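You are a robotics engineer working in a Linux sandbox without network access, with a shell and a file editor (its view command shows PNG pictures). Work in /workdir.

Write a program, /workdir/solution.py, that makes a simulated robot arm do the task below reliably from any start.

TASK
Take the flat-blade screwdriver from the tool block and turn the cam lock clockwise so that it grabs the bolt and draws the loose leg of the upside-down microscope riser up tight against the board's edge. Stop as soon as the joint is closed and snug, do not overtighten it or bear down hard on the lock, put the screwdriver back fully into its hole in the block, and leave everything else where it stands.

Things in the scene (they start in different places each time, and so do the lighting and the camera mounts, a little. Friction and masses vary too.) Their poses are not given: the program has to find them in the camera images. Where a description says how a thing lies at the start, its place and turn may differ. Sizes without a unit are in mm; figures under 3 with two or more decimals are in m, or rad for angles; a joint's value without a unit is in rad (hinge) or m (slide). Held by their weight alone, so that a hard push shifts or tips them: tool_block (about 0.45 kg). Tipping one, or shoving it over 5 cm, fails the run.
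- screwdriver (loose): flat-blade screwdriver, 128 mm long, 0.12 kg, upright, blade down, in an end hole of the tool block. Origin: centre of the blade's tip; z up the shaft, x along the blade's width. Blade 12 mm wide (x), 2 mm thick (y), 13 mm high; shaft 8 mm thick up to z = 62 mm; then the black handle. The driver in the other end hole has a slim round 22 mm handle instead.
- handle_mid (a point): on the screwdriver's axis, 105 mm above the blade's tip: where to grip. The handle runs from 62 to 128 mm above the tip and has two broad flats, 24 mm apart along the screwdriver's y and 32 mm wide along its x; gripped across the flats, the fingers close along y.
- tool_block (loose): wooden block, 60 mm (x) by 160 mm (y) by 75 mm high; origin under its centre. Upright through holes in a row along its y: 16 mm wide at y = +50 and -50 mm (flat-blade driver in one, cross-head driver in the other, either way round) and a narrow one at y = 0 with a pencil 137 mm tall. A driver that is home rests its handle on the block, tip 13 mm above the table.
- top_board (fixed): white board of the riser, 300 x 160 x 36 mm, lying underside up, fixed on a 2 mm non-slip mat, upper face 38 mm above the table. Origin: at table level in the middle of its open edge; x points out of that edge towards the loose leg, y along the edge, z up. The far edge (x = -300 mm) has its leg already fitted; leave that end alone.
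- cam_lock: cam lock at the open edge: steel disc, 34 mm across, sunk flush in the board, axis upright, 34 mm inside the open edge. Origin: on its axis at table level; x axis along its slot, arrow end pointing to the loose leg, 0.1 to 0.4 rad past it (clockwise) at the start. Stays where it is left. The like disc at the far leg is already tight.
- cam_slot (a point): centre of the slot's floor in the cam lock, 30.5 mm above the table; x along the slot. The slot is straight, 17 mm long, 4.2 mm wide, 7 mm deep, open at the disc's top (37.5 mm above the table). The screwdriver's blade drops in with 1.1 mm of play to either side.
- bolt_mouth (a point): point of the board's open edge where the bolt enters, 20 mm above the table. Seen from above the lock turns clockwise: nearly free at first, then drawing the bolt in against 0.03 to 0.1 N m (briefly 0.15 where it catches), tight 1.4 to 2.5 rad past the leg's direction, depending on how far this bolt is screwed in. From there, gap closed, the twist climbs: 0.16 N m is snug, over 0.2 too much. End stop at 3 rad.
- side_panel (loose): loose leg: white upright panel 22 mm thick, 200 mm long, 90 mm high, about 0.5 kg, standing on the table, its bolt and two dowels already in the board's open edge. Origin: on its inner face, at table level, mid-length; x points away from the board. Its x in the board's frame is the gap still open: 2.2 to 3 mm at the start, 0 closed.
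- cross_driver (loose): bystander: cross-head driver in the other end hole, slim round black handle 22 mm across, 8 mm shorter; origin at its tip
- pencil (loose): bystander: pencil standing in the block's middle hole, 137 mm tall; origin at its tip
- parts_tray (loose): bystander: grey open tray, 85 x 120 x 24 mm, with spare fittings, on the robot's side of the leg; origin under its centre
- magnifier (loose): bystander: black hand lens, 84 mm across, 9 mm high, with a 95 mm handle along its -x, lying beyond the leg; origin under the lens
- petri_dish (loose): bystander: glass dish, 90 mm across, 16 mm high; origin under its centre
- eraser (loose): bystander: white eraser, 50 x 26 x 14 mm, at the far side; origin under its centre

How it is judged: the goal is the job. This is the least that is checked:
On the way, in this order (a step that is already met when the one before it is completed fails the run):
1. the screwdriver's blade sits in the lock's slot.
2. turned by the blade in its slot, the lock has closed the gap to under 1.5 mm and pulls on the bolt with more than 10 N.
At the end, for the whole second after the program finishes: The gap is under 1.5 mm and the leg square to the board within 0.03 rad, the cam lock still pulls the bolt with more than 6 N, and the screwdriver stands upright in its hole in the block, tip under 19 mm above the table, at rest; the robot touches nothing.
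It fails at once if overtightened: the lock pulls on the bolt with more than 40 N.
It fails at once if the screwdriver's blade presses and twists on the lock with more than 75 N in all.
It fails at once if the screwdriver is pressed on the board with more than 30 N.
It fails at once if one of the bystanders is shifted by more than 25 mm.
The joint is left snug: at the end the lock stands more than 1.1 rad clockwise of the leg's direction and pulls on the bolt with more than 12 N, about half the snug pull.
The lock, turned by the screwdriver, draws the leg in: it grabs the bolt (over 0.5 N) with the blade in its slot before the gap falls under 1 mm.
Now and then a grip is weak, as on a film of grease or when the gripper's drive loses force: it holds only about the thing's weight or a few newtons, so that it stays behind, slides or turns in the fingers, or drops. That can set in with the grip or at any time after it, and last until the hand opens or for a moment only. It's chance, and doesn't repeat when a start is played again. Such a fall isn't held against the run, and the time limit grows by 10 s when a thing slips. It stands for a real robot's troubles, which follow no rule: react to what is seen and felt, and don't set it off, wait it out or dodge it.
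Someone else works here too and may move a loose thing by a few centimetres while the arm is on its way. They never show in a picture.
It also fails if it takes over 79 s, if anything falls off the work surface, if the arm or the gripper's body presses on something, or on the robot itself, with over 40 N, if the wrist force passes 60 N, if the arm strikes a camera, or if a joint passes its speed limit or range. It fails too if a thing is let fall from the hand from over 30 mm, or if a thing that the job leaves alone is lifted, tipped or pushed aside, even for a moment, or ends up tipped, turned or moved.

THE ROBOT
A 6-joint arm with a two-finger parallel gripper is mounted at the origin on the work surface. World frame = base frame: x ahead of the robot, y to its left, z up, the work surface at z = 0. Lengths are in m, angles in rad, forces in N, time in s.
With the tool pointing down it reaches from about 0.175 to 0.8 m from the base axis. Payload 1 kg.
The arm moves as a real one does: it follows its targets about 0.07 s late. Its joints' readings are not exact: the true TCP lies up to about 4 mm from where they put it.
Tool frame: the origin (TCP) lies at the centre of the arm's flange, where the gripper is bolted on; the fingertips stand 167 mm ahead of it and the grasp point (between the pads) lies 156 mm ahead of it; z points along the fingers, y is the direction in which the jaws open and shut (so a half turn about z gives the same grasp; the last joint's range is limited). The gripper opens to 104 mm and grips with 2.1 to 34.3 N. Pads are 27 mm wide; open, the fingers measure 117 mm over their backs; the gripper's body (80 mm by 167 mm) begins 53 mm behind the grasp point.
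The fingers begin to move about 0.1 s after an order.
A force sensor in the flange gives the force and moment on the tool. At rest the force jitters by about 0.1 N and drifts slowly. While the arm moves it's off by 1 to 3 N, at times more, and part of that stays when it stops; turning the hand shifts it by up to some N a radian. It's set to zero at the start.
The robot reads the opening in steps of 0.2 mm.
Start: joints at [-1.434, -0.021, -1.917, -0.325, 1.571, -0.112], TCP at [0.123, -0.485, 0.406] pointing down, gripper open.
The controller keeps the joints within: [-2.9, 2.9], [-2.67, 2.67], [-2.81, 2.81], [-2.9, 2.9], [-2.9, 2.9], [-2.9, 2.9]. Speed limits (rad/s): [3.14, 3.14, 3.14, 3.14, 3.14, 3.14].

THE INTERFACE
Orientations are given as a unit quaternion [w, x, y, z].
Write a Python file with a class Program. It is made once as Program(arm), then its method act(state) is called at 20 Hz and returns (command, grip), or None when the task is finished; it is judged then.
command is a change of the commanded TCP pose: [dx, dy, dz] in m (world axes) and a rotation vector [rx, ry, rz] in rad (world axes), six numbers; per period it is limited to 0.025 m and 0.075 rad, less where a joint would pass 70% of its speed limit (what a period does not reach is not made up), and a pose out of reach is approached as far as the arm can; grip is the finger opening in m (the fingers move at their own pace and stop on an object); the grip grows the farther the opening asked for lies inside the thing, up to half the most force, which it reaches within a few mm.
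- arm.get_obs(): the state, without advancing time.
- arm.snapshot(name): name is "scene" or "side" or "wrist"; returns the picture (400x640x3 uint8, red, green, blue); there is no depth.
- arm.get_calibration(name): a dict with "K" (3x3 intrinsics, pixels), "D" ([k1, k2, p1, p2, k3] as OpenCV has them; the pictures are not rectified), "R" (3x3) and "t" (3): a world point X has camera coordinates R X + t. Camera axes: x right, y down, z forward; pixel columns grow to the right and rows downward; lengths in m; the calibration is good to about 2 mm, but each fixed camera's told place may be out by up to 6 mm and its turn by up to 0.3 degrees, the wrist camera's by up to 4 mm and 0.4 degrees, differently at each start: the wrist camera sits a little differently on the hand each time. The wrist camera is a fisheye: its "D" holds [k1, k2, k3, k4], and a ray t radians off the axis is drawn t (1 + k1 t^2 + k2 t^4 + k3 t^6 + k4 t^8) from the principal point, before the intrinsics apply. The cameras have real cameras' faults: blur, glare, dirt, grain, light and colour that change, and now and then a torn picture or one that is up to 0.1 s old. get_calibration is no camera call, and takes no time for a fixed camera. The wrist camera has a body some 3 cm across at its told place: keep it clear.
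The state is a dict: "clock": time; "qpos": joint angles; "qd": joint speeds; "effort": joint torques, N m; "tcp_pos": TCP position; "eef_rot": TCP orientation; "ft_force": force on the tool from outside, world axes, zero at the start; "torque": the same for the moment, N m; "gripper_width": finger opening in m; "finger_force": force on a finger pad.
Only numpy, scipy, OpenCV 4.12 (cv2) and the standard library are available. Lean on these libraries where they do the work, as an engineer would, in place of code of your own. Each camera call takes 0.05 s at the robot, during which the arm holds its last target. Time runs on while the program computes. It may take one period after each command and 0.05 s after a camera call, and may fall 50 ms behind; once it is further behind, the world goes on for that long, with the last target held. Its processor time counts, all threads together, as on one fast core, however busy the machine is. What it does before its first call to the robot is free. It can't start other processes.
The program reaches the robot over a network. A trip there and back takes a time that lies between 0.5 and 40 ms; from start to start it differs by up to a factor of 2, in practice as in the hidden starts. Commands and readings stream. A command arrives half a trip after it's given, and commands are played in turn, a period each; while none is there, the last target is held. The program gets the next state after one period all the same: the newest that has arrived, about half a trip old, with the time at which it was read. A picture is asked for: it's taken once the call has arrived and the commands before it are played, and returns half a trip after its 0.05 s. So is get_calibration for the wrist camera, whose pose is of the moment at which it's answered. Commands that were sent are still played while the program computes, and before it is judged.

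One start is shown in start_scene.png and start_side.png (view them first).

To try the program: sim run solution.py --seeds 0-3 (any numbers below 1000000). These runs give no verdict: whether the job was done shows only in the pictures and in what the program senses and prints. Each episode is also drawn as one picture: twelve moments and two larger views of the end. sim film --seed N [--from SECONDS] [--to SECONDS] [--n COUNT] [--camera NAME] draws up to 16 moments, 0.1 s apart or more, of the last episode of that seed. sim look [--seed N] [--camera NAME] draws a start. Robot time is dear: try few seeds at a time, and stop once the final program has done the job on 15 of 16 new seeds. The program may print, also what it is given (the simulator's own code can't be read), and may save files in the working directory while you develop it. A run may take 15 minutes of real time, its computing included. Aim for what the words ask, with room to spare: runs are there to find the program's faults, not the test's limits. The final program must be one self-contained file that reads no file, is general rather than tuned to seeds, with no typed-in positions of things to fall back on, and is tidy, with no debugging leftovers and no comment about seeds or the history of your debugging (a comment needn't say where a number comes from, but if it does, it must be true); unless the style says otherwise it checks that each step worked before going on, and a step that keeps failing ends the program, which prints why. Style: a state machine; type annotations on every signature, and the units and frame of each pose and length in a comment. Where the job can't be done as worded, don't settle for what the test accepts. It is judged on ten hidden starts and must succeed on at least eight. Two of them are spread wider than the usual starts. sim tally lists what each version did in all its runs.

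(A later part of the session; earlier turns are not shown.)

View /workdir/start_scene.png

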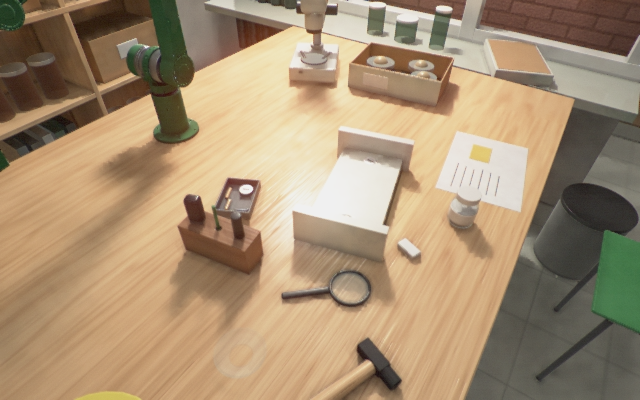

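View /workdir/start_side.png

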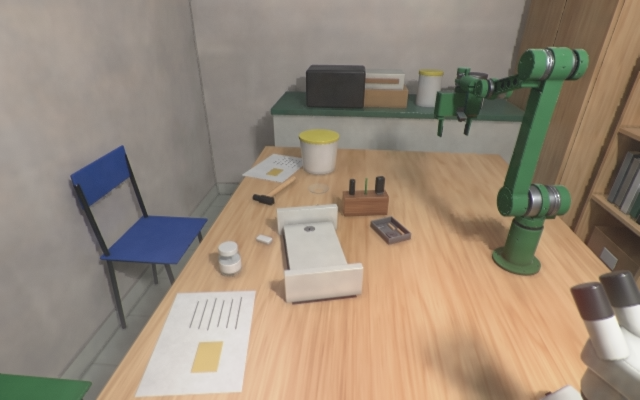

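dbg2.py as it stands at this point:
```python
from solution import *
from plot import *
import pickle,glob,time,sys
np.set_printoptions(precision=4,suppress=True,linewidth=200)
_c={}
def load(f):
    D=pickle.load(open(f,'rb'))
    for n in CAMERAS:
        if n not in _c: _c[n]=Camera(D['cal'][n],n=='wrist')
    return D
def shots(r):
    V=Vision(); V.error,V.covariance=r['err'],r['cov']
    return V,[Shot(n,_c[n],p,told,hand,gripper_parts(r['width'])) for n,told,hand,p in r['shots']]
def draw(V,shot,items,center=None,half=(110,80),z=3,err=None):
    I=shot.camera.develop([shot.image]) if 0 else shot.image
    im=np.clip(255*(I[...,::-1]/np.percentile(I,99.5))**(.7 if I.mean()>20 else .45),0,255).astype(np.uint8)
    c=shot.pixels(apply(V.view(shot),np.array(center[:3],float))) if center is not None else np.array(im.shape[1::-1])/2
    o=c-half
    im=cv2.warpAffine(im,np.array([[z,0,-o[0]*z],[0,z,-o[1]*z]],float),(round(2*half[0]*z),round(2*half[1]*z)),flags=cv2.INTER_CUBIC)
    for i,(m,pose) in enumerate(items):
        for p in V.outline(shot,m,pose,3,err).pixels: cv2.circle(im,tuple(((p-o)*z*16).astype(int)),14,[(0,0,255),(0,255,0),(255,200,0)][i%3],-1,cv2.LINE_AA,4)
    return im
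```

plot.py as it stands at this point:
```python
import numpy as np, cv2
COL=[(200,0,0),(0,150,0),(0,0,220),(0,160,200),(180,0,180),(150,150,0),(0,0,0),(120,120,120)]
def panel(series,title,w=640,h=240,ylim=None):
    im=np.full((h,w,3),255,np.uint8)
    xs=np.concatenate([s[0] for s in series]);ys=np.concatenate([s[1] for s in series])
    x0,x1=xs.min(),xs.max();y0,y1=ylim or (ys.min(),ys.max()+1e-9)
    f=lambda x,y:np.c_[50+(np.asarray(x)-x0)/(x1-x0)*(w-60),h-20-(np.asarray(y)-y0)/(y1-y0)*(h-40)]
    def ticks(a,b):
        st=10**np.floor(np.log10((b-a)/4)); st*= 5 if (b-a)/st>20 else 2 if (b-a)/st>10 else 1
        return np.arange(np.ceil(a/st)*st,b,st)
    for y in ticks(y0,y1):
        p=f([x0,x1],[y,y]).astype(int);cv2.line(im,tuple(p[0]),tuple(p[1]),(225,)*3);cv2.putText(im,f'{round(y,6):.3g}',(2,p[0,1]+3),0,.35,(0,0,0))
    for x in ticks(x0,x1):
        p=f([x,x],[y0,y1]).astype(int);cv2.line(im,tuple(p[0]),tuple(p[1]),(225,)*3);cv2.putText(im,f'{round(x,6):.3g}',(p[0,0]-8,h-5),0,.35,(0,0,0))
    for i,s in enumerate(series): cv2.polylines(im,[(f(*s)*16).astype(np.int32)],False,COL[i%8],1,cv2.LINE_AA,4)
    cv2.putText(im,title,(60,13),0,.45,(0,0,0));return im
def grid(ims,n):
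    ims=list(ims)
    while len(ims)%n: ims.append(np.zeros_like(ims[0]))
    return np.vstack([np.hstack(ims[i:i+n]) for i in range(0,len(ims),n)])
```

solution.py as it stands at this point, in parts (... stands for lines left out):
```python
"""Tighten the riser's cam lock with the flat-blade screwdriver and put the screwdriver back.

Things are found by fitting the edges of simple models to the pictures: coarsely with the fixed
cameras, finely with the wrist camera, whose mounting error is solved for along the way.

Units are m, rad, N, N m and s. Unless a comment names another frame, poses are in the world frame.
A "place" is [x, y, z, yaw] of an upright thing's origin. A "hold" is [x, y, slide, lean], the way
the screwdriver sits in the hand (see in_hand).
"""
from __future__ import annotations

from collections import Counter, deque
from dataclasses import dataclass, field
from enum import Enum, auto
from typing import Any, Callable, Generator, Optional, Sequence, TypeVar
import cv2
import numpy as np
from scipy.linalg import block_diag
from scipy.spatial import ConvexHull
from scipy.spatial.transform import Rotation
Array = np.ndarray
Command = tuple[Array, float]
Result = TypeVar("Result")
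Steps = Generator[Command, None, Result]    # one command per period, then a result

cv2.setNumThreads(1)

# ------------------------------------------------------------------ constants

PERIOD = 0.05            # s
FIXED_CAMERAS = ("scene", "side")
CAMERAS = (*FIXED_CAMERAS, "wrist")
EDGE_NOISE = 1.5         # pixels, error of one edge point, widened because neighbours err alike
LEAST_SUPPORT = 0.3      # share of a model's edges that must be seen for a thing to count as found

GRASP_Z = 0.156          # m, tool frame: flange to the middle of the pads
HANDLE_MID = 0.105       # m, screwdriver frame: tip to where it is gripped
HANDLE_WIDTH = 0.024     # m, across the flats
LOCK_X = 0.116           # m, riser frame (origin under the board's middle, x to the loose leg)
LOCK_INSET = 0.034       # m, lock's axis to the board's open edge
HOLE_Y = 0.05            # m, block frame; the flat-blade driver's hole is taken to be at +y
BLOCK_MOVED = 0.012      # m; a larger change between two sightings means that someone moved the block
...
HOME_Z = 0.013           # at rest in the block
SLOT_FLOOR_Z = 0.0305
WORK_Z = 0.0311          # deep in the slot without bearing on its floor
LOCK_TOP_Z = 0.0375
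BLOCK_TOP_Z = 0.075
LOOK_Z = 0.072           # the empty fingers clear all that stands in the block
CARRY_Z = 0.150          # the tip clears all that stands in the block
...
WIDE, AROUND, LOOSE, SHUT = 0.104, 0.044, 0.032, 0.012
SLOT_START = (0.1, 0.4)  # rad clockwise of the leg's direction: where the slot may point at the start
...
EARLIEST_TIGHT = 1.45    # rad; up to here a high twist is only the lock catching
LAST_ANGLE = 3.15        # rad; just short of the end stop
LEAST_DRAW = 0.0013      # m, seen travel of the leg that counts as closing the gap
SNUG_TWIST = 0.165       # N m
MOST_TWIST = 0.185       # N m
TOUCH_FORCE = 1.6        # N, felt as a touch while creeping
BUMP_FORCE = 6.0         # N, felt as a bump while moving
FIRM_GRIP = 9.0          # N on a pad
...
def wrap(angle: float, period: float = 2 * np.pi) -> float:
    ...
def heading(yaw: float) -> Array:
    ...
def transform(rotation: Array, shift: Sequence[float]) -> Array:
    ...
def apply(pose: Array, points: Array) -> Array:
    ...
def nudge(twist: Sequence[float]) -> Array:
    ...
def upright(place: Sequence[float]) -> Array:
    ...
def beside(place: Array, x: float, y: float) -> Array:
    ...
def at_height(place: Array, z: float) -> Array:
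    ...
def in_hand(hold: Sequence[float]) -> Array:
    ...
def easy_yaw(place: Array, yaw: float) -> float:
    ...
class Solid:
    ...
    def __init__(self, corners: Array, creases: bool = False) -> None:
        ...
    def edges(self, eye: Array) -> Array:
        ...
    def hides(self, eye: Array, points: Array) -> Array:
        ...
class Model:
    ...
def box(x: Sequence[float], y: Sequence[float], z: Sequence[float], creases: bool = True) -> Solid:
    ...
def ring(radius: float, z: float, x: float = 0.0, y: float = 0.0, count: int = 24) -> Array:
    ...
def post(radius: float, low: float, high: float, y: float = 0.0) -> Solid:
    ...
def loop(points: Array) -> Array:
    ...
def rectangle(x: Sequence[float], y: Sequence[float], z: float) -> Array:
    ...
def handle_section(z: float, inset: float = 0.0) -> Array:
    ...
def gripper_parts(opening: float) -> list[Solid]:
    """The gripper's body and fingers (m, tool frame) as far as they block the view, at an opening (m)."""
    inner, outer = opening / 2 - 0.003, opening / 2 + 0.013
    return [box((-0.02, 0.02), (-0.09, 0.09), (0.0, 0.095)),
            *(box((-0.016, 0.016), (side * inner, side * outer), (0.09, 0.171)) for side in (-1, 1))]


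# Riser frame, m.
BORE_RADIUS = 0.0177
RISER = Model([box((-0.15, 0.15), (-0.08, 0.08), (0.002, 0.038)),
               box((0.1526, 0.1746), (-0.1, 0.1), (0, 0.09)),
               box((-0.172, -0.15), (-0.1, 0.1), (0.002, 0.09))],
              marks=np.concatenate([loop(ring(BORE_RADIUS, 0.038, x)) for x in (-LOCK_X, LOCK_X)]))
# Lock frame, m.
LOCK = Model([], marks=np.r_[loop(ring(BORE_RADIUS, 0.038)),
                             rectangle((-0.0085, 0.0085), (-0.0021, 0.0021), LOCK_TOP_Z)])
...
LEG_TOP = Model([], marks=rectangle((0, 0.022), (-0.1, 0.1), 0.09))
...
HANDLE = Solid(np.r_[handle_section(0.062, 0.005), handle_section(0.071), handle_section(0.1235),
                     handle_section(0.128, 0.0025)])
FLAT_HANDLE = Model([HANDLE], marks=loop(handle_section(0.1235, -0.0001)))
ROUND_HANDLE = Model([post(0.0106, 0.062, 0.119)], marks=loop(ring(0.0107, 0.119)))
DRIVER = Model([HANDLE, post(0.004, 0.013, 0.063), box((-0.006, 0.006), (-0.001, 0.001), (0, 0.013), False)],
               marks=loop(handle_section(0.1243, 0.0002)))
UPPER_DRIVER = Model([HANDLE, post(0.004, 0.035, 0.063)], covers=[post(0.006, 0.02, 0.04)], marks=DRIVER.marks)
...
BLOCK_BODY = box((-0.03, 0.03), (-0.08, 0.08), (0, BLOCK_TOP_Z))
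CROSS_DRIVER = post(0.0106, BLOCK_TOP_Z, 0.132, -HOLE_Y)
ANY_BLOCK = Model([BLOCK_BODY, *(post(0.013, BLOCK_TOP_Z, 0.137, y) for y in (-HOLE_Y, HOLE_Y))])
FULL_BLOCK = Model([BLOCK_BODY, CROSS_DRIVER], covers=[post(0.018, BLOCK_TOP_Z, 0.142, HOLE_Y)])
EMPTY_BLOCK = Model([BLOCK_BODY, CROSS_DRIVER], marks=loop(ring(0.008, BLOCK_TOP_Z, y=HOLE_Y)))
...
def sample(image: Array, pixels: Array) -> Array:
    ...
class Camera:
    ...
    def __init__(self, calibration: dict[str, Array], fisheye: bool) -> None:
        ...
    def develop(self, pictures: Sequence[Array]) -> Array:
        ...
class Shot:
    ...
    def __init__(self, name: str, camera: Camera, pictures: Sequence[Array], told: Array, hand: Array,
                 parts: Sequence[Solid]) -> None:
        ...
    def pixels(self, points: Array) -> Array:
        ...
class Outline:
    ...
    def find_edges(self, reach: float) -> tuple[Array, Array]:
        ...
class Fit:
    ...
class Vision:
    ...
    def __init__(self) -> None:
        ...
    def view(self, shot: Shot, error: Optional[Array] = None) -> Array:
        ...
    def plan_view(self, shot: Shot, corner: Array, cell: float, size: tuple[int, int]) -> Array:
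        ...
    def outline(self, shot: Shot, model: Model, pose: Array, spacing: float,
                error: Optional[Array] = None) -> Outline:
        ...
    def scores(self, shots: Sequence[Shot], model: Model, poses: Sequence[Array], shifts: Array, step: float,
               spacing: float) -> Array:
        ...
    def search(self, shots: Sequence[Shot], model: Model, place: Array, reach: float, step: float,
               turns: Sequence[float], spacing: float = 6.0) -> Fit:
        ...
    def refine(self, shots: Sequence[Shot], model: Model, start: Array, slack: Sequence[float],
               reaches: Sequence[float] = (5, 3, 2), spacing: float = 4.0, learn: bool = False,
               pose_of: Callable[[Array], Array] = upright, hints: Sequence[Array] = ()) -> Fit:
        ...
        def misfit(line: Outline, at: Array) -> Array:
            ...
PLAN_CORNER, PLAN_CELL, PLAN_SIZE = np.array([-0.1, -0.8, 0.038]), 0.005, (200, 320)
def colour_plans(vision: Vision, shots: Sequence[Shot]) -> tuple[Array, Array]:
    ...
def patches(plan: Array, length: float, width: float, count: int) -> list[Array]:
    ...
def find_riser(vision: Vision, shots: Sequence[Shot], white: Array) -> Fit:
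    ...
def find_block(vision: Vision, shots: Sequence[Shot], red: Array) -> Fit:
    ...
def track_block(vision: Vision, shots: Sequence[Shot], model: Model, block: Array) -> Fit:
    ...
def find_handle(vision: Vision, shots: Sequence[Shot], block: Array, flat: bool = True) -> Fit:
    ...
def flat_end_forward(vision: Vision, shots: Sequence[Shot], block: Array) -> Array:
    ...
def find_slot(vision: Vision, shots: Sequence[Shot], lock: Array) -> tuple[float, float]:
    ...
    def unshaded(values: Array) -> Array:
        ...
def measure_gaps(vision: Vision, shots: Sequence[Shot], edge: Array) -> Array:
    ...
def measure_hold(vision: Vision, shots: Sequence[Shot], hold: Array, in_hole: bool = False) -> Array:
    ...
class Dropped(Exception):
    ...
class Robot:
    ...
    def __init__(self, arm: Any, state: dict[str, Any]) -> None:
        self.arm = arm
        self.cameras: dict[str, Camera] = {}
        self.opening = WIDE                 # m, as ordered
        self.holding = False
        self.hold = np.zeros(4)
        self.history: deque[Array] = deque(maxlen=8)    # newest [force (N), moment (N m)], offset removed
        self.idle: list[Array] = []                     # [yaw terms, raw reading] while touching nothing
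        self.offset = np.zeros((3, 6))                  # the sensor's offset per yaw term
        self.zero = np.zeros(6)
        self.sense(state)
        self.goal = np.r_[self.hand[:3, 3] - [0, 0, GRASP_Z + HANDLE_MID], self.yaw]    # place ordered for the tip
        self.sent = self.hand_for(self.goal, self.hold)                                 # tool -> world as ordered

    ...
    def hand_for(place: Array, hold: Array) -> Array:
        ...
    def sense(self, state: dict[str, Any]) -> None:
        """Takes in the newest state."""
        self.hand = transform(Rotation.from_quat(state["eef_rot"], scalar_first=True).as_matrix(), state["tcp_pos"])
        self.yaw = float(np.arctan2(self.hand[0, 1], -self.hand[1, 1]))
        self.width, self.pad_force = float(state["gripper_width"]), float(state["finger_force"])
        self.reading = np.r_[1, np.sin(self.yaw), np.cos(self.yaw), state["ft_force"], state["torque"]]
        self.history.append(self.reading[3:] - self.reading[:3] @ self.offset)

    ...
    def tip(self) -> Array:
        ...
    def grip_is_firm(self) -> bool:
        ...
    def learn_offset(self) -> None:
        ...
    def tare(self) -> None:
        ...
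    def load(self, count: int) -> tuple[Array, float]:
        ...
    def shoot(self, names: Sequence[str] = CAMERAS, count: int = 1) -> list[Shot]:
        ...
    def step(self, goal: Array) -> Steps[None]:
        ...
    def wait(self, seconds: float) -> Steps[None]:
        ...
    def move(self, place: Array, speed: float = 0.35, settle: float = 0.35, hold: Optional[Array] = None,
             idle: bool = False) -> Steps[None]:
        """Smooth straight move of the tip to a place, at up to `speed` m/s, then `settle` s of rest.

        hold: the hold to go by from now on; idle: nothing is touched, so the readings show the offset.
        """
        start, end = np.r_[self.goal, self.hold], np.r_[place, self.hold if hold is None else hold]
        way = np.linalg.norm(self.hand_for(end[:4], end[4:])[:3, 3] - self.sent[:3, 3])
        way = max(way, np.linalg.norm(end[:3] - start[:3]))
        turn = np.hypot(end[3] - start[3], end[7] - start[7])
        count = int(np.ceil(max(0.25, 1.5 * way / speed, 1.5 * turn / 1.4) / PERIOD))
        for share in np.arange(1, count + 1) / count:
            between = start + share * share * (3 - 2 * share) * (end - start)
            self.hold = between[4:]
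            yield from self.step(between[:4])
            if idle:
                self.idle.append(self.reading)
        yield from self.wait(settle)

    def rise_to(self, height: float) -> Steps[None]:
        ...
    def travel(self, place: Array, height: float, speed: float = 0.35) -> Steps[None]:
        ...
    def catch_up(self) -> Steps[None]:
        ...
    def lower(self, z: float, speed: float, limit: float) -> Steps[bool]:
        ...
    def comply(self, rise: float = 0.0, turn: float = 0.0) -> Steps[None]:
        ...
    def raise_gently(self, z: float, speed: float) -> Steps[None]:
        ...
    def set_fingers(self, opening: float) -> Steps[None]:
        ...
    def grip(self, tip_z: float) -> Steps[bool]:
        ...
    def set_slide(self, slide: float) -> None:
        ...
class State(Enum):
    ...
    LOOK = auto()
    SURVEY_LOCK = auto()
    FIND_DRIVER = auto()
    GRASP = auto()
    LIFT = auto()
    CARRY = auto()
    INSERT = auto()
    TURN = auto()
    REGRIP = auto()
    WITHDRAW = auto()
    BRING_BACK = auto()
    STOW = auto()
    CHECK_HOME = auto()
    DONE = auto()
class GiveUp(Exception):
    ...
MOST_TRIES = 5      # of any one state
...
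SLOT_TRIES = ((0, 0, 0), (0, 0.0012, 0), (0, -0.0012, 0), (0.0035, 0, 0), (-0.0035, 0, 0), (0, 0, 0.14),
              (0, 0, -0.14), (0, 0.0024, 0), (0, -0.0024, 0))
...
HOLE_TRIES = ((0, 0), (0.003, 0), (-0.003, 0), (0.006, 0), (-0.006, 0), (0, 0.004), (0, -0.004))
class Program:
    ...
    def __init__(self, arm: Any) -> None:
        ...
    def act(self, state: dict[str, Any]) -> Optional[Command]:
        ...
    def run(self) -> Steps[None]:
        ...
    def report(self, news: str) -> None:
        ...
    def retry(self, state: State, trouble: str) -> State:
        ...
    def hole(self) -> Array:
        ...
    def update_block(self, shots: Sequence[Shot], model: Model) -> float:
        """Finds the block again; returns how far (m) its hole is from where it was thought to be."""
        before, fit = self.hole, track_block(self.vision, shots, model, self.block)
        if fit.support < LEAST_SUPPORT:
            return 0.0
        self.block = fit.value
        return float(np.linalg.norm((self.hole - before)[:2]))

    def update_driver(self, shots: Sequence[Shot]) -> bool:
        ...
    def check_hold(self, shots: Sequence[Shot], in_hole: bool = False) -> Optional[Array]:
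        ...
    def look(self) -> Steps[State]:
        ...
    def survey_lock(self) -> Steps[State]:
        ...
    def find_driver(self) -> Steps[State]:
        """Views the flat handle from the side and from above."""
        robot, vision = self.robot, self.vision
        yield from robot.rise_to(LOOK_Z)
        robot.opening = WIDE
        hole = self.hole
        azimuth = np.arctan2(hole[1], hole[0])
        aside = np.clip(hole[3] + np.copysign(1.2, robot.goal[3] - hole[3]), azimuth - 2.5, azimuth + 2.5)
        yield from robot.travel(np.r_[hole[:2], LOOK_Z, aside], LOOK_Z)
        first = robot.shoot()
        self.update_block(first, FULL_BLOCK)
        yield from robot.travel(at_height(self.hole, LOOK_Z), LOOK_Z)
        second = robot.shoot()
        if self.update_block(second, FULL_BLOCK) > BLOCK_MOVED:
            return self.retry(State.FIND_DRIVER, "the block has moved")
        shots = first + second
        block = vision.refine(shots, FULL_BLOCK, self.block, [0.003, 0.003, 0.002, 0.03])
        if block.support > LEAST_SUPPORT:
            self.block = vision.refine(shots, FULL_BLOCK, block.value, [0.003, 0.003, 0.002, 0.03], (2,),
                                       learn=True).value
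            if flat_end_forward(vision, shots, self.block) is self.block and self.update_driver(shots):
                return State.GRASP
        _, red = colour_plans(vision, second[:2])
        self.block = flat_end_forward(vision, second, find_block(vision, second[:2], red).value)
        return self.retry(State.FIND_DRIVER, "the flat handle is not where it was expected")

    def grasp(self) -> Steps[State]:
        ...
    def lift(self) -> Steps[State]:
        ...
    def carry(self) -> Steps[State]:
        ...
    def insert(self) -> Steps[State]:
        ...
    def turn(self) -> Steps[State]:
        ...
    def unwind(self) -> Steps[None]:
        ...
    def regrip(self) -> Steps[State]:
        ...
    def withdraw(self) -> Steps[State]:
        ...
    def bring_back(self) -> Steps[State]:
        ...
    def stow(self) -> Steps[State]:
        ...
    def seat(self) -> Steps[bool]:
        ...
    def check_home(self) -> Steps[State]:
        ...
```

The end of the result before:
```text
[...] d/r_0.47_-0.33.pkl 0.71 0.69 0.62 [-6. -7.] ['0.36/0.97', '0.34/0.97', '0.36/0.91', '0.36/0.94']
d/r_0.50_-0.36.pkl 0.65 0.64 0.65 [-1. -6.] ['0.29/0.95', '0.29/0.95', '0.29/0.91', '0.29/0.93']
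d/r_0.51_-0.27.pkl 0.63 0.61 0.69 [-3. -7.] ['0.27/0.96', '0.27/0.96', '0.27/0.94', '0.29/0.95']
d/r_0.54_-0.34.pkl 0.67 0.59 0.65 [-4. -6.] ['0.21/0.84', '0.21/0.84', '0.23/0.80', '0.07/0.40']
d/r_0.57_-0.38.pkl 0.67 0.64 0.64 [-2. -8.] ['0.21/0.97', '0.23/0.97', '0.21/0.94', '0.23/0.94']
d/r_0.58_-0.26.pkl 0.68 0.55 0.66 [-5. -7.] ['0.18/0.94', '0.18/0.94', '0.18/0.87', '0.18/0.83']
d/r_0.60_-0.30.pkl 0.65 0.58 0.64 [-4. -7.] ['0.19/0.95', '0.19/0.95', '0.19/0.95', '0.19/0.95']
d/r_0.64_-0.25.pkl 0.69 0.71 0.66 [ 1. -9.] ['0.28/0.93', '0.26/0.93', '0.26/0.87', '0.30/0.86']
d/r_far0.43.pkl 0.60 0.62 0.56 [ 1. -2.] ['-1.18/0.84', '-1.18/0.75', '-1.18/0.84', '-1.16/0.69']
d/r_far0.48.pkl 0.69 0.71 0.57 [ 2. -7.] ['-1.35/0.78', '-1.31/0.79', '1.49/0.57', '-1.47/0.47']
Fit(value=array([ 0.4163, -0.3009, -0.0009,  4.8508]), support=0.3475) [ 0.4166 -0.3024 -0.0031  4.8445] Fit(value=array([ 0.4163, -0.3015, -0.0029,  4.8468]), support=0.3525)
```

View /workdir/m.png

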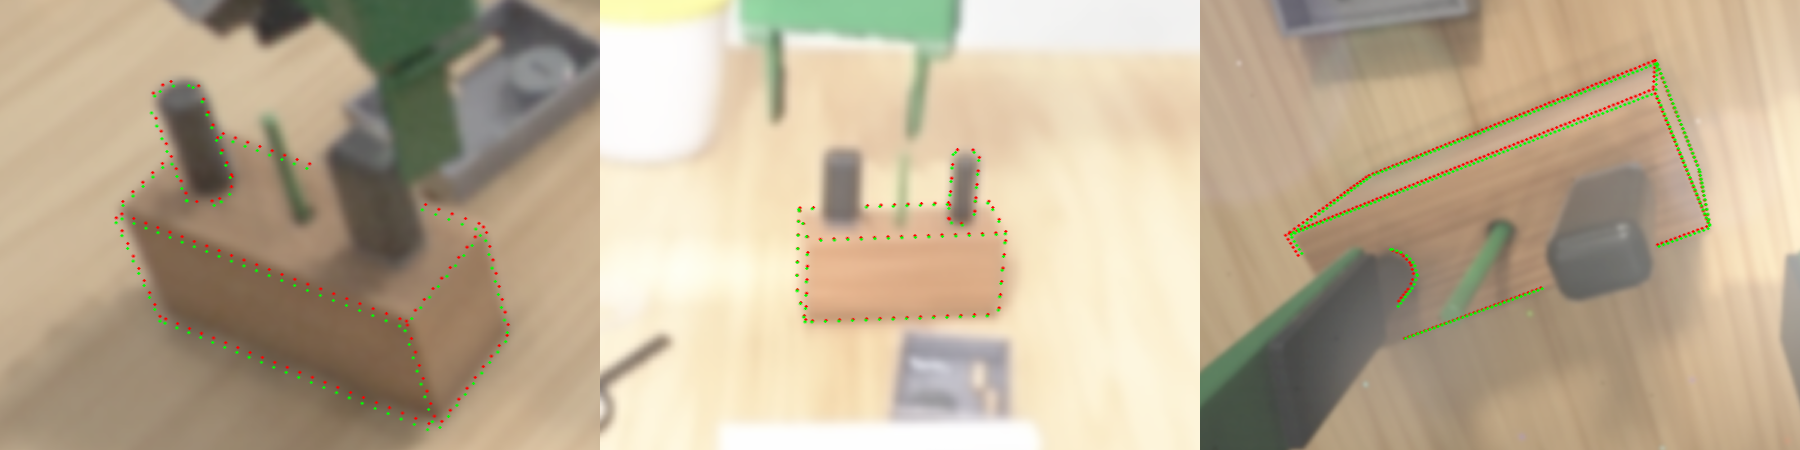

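```bash
cd /workdir; python3 - <<'E'
s=open('solution.py').read()
def rep(a,b):
    global s
    assert s.count(a)==1,(s.count(a),a)
    s=s.replace(a,b)
i=s.index("        block = vision.refine(shots, FULL_BLOCK, self.block, [0.003"); j=s.index("        _, red = colour_plans(vision, second")
s=s[:i]+'''        slack = [0.003, 0.003, 0.002, 0.03]     # m, m, m, rad
        self.block = vision.refine(shots, FULL_BLOCK, self.block, slack).value
        if flat_end_forward(vision, shots, self.block) is self.block and self.update_driver(shots):
            self.block = vision.refine(shots, FULL_BLOCK, self.block, slack, (2,), learn=True).value
            self.update_driver(shots)
            return State.GRASP
'''+s[j:]
rep('''        if fit.support < LEAST_SUPPORT:
            return 0.0
''','''        if fit.support < 0.7 * LEAST_SUPPORT:   # wood on wood shows few of its edges under glare
            return 0.0
''')
rep('''        azimuth = np.arctan2(hole[1], hole[0])
        aside = np.clip(hole[3] + np.copysign(1.2, robot.goal[3] - hole[3]), azimuth - 2.5, azimuth + 2.5)
''','''        azimuth = np.arctan2(hole[1], hole[0])      # rad; the last joint's range lies about it
        aside = np.clip(hole[3] + np.copysign(1.2, robot.goal[3] - hole[3]), azimuth - 2.5, azimuth + 2.5)
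''')
rep('''        self.zero = np.zeros(6)
''','''        self.zero = np.zeros(6)                         # [force (N), moment (N m)] taken as no load
''')
rep('''        self.hold = np.zeros(4)
        self.history''','''        self.hold = np.zeros(4)             # m, m, m, rad, tool frame
        self.history''')
rep('''        """Takes in the newest state."""
''','''        """Takes in the newest state: the hand's pose (tool -> world, m), yaw (rad), opening (m) and loads."""
''')
rep('''        count = int(np.ceil(max(0.25, 1.5 * way / speed, 1.5 * turn / 1.4) / PERIOD))
''','''        count = int(np.ceil(max(0.25, 1.5 * way / speed, 1.5 * turn / TURN_SPEED) / PERIOD))
''')
rep('''PERIOD = 0.05            # s
''','''PERIOD = 0.05            # s
TURN_SPEED = 1.4         # rad/s, the hand's fastest turn in free moves
''')
rep('''A "place" is [x, y, z, yaw]''','''Unmarked lengths and speeds in calls are in m and m/s, as the called function's docstring says.
A "place" is [x, y, z, yaw]''')
rep('''Unmarked lengths and speeds in calls are in m and m/s, as the called function's docstring says.
''','')
rep("BORE_RADIUS = 0.0177\n","BORE_RADIUS = 0.0177     # outer edge of the dark ring round a lock\n")
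open('solution.py','w').write(s)
E
(cat solution.py wrap.py; cat <<'E'
_look=_P.look
def look(s):
    r=yield from _look(s); s.riser[3]+=np.pi; return r
_P.look=look
E
) > dev_A.py; sim run dev_A.py --seeds 26; sim run solution.py --seeds 100-107
```

```text
seed 26: ran (56.63 s, 2.08 s of it while the program computed)
  peaks (forces smoothed over 0.04 s; joint_speed as a share of its limit): {'wrist_N': 5.39, 'joint_speed': 0.44}
  printed:
    [8.7] SURVEY_LOCK: this lock is tight already
    [40.4] TURN: 0.165 N m at 2.47 rad, the leg has come in by 1.8 mm
    [54.9] Done: joint snug, screwdriver home.
    0.42_-0.30 SURVEY_LOCK@0.0 FIND_DRIVER@16.1 GRASP@20.2 LIFT@23.7 CARRY@25.4 INSERT@30.6 TURN@32.1 WITHDRAW@41.8 BRING_BACK@42.9 STOW@49.0 CHECK_HOME@52.3 DONE@54.9
    min pad 17.1 bright 123 slot [0.2]
seed 26 drawn, picture: /workdir/pics/film_61_26.png
1 run
seed 100: ran (47.86 s, 1.8 s of it while the program computed)
  peaks (forces smoothed over 0.04 s; joint_speed as a share of its limit): {'wrist_N': 3.06, 'joint_speed': 0.45}
  printed:
    TURN: 0.167 N m at 2.29 rad, the leg has come in by 2.5 mm
    Done: joint snug, screwdriver home.
seed 101: ran (44.3 s, 1.91 s of it while the program computed)
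  peaks (forces smoothed over 0.04 s; joint_speed as a share of its limit): {'wrist_N': 3.44, 'joint_speed': 0.44}
  printed:
    TURN: 0.165 N m at 1.70 rad, the leg has come in by 2.0 mm
    Done: joint snug, screwdriver home.
seed 102: ran (64.56 s, 2.54 s of it while the program computed)
  peaks (forces smoothed over 0.04 s; joint_speed as a share of its limit): {'wrist_N': 4.22, 'joint_speed': 0.44}
  printed:
    LIFT: the screwdriver slipped out of the fingers
    LIFT: the screwdriver has slipped to 7 mm, 0.00 rad
    LIFT: the grip is weak
    TURN: 0.170 N m at 1.85 rad, the leg has come in by 2.0 mm
    Done: joint snug, screwdriver home.
seed 103: ran (46.77 s, 1.93 s of it while the program computed)
  peaks (forces smoothed over 0.04 s; joint_speed as a share of its limit): {'wrist_N': 1.92, 'joint_speed': 0.44}
  printed:
    TURN: 0.167 N m at 1.87 rad, the leg has come in by 1.8 mm
    Done: joint snug, screwdriver home.
seed 104: ran (47.18 s, 1.81 s of it while the program computed)
  peaks (forces smoothed over 0.04 s; joint_speed as a share of its limit): {'wrist_N': 3.55, 'joint_speed': 0.44}
  printed:
    TURN: 0.168 N m at 2.55 rad, the leg has come in by 2.8 mm
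    Done: joint snug, screwdriver home.
seed 105: ran (48.55 s, 1.92 s of it while the program computed)
  peaks (forces smoothed over 0.04 s; joint_speed as a share of its limit): {'wrist_N': 4.19, 'joint_speed': 0.44}
  printed:
    TURN: 0.166 N m at 1.91 rad, the leg has come in by 2.1 mm
    Done: joint snug, screwdriver home.
seed 106: ran (45.78 s, 1.94 s of it while the program computed)
  peaks (forces smoothed over 0.04 s; joint_speed as a share of its limit): {'wrist_N': 3.48, 'joint_speed': 0.44}
  printed:
    TURN: 0.169 N m at 1.86 rad, the leg has come in by 2.0 mm
    Done: joint snug, screwdriver home.
seed 107: ran (47.95 s, 1.88 s of it while the program computed)
  peaks (forces smoothed over 0.04 s; joint_speed as a share of its limit): {'wrist_N': 2.91, 'joint_speed': 0.44}
  printed:
    TURN: 0.171 N m at 2.27 rad, the leg has come in by 2.4 mm
    Done: joint snug, screwdriver home.
seed 100 drawn, picture: /workdir/pics/film_69_100.png
seed 101 drawn, picture: /workdir/pics/film_69_101.png
seed 102 drawn, picture: /workdir/pics/film_69_102.png
seed 103 drawn, picture: /workdir/pics/film_69_103.png
seed 104 drawn, picture: /workdir/pics/film_69_104.png
seed 105 drawn, picture: /workdir/pics/film_69_105.png
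seed 106 drawn, picture: /workdir/pics/film_69_106.png
seed 107 drawn, picture: /workdir/pics/film_69_107.png
8 run
```

```bash
cd /workdir; sim film --seed 102 --from 14 --to 28 --n 16 --camera wrist; cat solution.py wrap.py > dev.py; sim run dev.py --seeds 102; cat > t14.py <<'E'
from dbg2 import *
P=[]
for f in sorted(glob.glob('d/r_0*'),key=lambda f:__import__('os').path.getmtime(f)):
    D=load(f)
    for r in D['raw']:
        if r['ph']=='LIFT':
            V,S=shots(r); sl=np.arange(-24,41)*.001; p=S[-1].hand@in_hand(r['hold'])
            sc=[V.scores([s],UPPER_DRIVER,[p],-sl[:,None]*p[:3,2],.001,2)[0] for s in S]
            P.append(panel([(sl*1e3,x) for x in sc+[np.mean(sc,0)]],f,400,220,(-.1,.7)))
cv2.imwrite('m.png',grid(P,4))
E
python3 t14.py; ls -t pics | head -3
```

View /workdir/m.png

View /workdir/pics/part_2_102.png

```text
picture: /workdir/pics/part_2_102.png
seed 102: ran (47.23 s, 1.79 s of it while the program computed)
  peaks (forces smoothed over 0.04 s; joint_speed as a share of its limit): {'wrist_N': 3.82, 'joint_speed': 0.44}
  printed:
    [31.2] TURN: 0.166 N m at 1.84 rad, the leg has come in by 2.0 mm
    [45.6] Done: joint snug, screwdriver home.
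    0.53_-0.40 SURVEY_LOCK@0.0 FIND_DRIVER@7.8 GRASP@12.1 LIFT@15.5 CARRY@17.3 INSERT@22.7 TURN@24.2 WITHDRAW@32.4 BRING_BACK@33.5 STOW@39.7 CHECK_HOME@43.0 DONE@45.6
    min pad 17.1 bright 21 slot [0.13]
seed 102 drawn, picture: /workdir/pics/film_70_102.png
1 run
film_70_102.png
part_2_102.png
film_69_107.png
```

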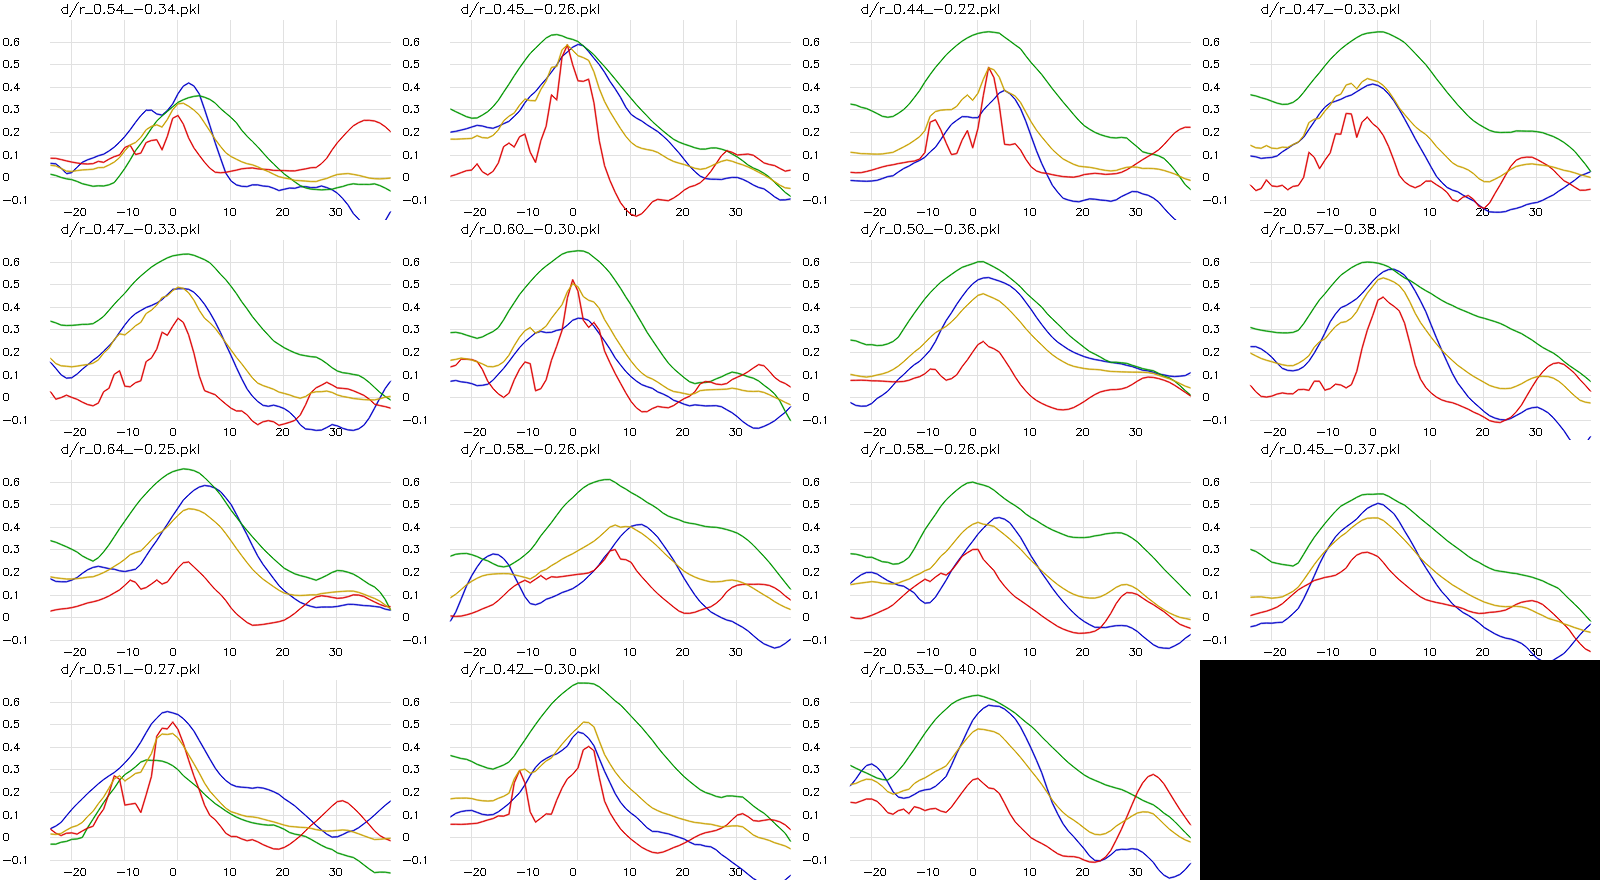

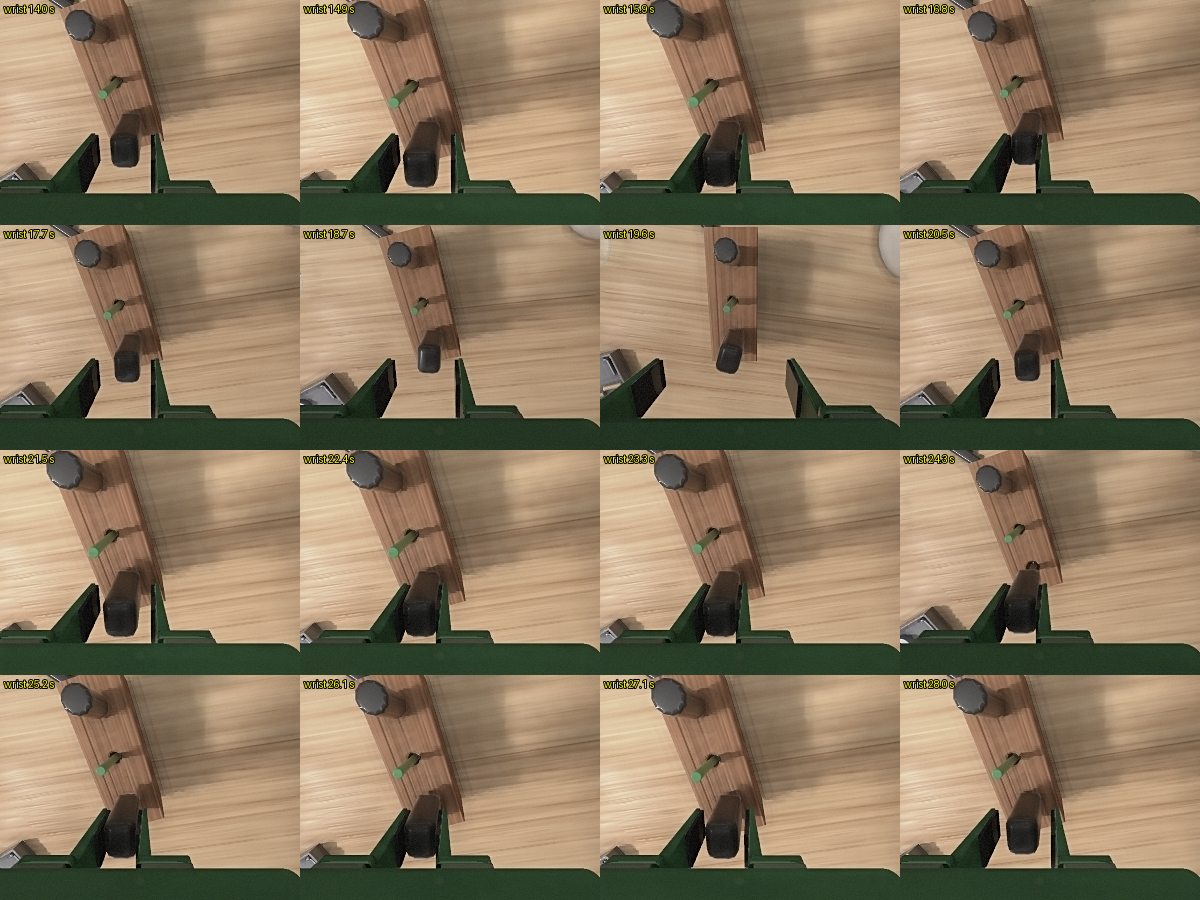

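```bash
cd /workdir; sim run solution.py --seeds 108-115; sim tally | tail -8
```

```text
seed 108: ran (47.68 s, 2.18 s of it while the program computed)
  peaks (forces smoothed over 0.04 s; joint_speed as a share of its limit): {'wrist_N': 4.87, 'joint_speed': 0.44}
  printed:
    TURN: 0.169 N m at 1.77 rad, the leg has come in by 2.2 mm
    Done: joint snug, screwdriver home.
seed 109: ran (47.71 s, 2.3 s of it while the program computed)
  peaks (forces smoothed over 0.04 s; joint_speed as a share of its limit): {'wrist_N': 3.96, 'joint_speed': 0.44}
  printed:
    TURN: 0.167 N m at 1.94 rad, the leg has come in by 2.3 mm
    Done: joint snug, screwdriver home.
seed 110: ran (46.89 s, 1.94 s of it while the program computed)
  peaks (forces smoothed over 0.04 s; joint_speed as a share of its limit): {'wrist_N': 4.55, 'joint_speed': 0.44}
  printed:
    TURN: 0.169 N m at 2.34 rad, the leg has come in by 2.1 mm
    Done: joint snug, screwdriver home.
seed 111: ran (48.07 s, 2.15 s of it while the program computed)
  peaks (forces smoothed over 0.04 s; joint_speed as a share of its limit): {'wrist_N': 2.05, 'joint_speed': 0.45}
  printed:
    TURN: 0.167 N m at 2.04 rad, the leg has come in by 2.5 mm
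    Done: joint snug, screwdriver home.
seed 112: ran (47.82 s, 2.09 s of it while the program computed)
  peaks (forces smoothed over 0.04 s; joint_speed as a share of its limit): {'wrist_N': 2.77, 'joint_speed': 0.44}
  printed:
    TURN: 0.168 N m at 2.22 rad, the leg has come in by 2.2 mm
    Done: joint snug, screwdriver home.
seed 113: ran (45.56 s, 2.19 s of it while the program computed)
  peaks (forces smoothed over 0.04 s; joint_speed as a share of its limit): {'wrist_N': 3.02, 'joint_speed': 0.44}
  printed:
    TURN: 0.169 N m at 1.78 rad, the leg has come in by 2.4 mm
    Done: joint snug, screwdriver home.
seed 114: ran (47.57 s, 2.2 s of it while the program computed)
  peaks (forces smoothed over 0.04 s; joint_speed as a share of its limit): {'wrist_N': 4.2, 'joint_speed': 0.44}
  printed:
    TURN: 0.169 N m at 2.19 rad, the leg has come in by 2.3 mm
    Done: joint snug, screwdriver home.
seed 115: ran (44.57 s, 2.12 s of it while the program computed)
  peaks (forces smoothed over 0.04 s; joint_speed as a share of its limit): {'wrist_N': 2.4, 'joint_speed': 0.44}
  printed:
    TURN: 0.168 N m at 1.75 rad, the leg has come in by 2.0 mm
    Done: joint snug, screwdriver home.
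seed 108 drawn, picture: /workdir/pics/film_78_108.png
seed 109 drawn, picture: /workdir/pics/film_78_109.png
seed 110 drawn, picture: /workdir/pics/film_78_110.png
seed 111 drawn, picture: /workdir/pics/film_78_111.png
seed 112 drawn, picture: /workdir/pics/film_78_112.png
seed 113 drawn, picture: /workdir/pics/film_78_113.png
seed 114 drawn, picture: /workdir/pics/film_78_114.png
seed 115 drawn, picture: /workdir/pics/film_78_115.png
8 run
version 16, dev_D.py: 1 runs, on seeds 21; peak wrist force 5 N, highest fall 0 mm, largest shift of a thing to be left alone 0 mm
version 17, dev_A.py: 1 runs, on seeds 22; peak wrist force 4 N, highest fall 0 mm, largest shift of a thing to be left alone 0 mm
version 18, dev_B.py: 1 runs, on seeds 23; peak wrist force 2 N, highest fall 0 mm, largest shift of a thing to be left alone 0 mm
version 19, dev_A.py: 1 runs, on seeds 26; peak wrist force 4 N, highest fall 0 mm, largest shift of a thing to be left alone 0 mm
version 20, dev_A.py: 2 runs, on seeds 20,26; peak wrist force 1 N, highest fall 0 mm, largest shift of a thing to be left alone 0 mm
version 21, dev_A.py: 1 runs, on seeds 26; peak wrist force 5 N, highest fall 0 mm, largest shift of a thing to be left alone 0 mm
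version 22, solution.py as it stands: 16 runs, on seeds 100-115; peak wrist force 5 N, highest fall 0 mm, largest shift of a thing to be left alone 0 mm
version 23, dev.py: 1 runs, on seeds 102; peak wrist force 4 N, highest fall 0 mm, largest shift of a thing to be left alone 0 mm
```

```bash
cd /workdir; python3 -c "
import cv2,glob
from plot import grid
f=sorted(glob.glob('pics/film_69_*')+glob.glob('pics/film_78_*'))
cv2.imwrite('m.png',grid([cv2.imread(x)[800:1060,150:400] if k==0 else cv2.imread(x)[800:1060,780:1030] for x in f for k in (0,1)],8))"; sim tally | head -16; grep -n -i -E "seed|open\(|pickle|debug" solution.py; sim film --seed 113 --from 20 --to 32 --n 6 --camera wrist
```

View /workdir/m.png

View /workdir/pics/part_3_113.png

```text
versions 1-11: 50 runs
version 12, dev_D.py: 1 runs, on seeds 24; peak wrist force 5 N, highest fall 0 mm, largest shift of a thing to be left alone 0 mm
version 13, dev_A.py: 1 runs, on seeds 23; peak wrist force 2 N, highest fall 0 mm, largest shift of a thing to be left alone 0 mm
version 14, dev_B.py: 1 runs, on seeds 22; peak wrist force 4 N, highest fall 0 mm, largest shift of a thing to be left alone 0 mm
version 15, dev_C.py: 1 runs, on seeds 20; peak wrist force 8 N, highest fall 0 mm, largest shift of a thing to be left alone 0 mm
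version 16, dev_D.py: 1 runs, on seeds 21; peak wrist force 5 N, highest fall 0 mm, largest shift of a thing to be left alone 0 mm
version 17, dev_A.py: 1 runs, on seeds 22; peak wrist force 4 N, highest fall 0 mm, largest shift of a thing to be left alone 0 mm
version 18, dev_B.py: 1 runs, on seeds 23; peak wrist force 2 N, highest fall 0 mm, largest shift of a thing to be left alone 0 mm
version 19, dev_A.py: 1 runs, on seeds 26; peak wrist force 4 N, highest fall 0 mm, largest shift of a thing to be left alone 0 mm
version 20, dev_A.py: 2 runs, on seeds 20,26; peak wrist force 1 N, highest fall 0 mm, largest shift of a thing to be left alone 0 mm
version 21, dev_A.py: 1 runs, on seeds 26; peak wrist force 5 N, highest fall 0 mm, largest shift of a thing to be left alone 0 mm
version 22, solution.py as it stands: 16 runs, on seeds 100-115; peak wrist force 5 N, highest fall 0 mm, largest shift of a thing to be left alone 0 mm
version 23, dev.py: 1 runs, on seeds 102; peak wrist force 4 N, highest fall 0 mm, largest shift of a thing to be left alone 0 mm
picture: /workdir/pics/part_3_113.png
```

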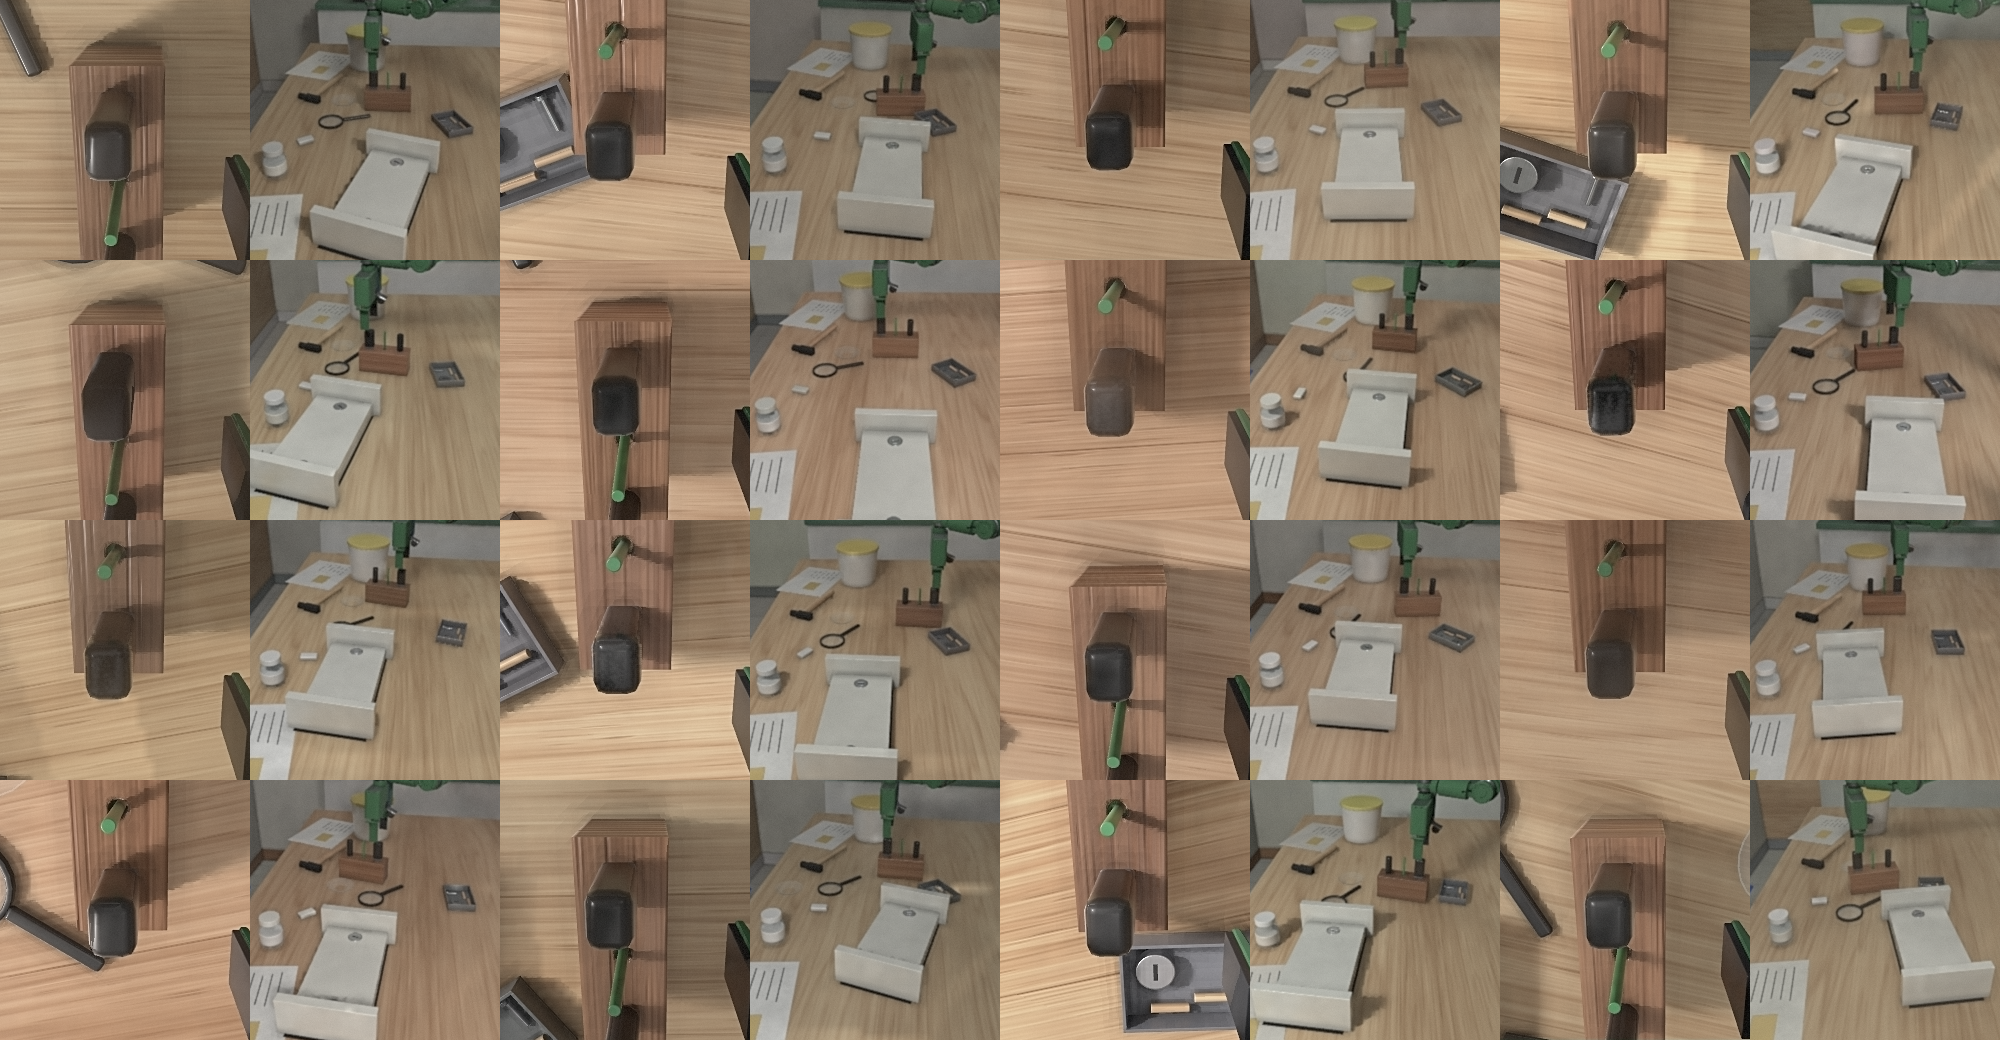

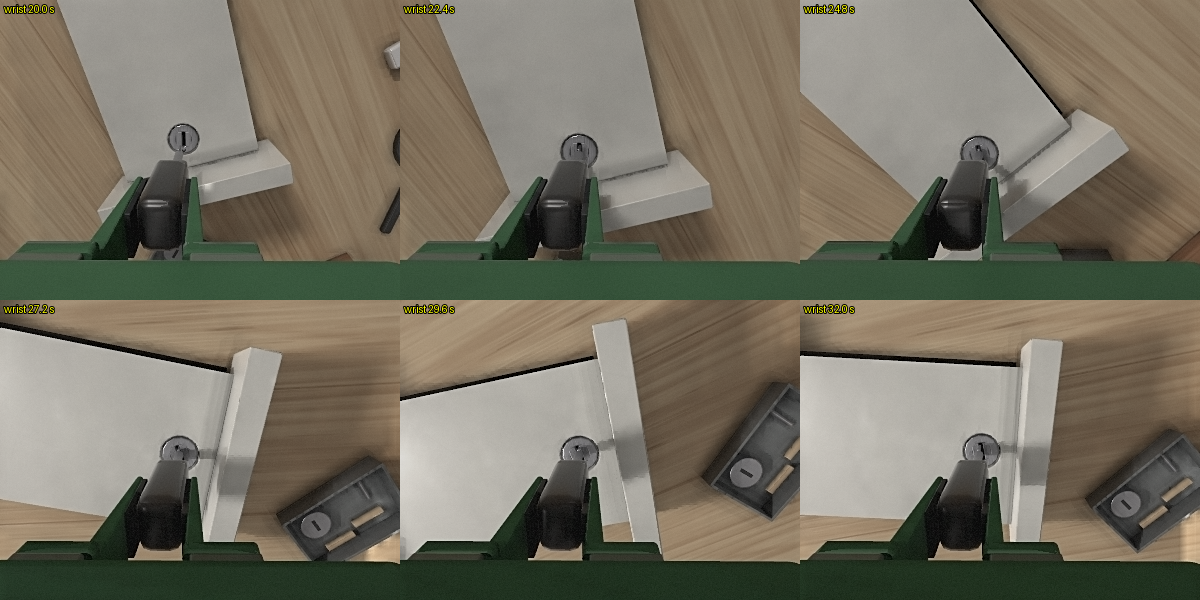

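```bash
cd /workdir; mkdir -p scratch; for f in *.py o[A-D] m*.png d; do [ "$f" = solution.py ] || mv "$f" scratch/; done; rm -rf __pycache__; ls; sim tally | grep "as it stands"
```

```text
pics
scratch
solution.py
start_scene.png
start_side.png
version 22, solution.py as it stands: 16 runs, on seeds 100-115; peak wrist force 5 N, highest fall 0 mm, largest shift of a thing to be left alone 0 mm
```

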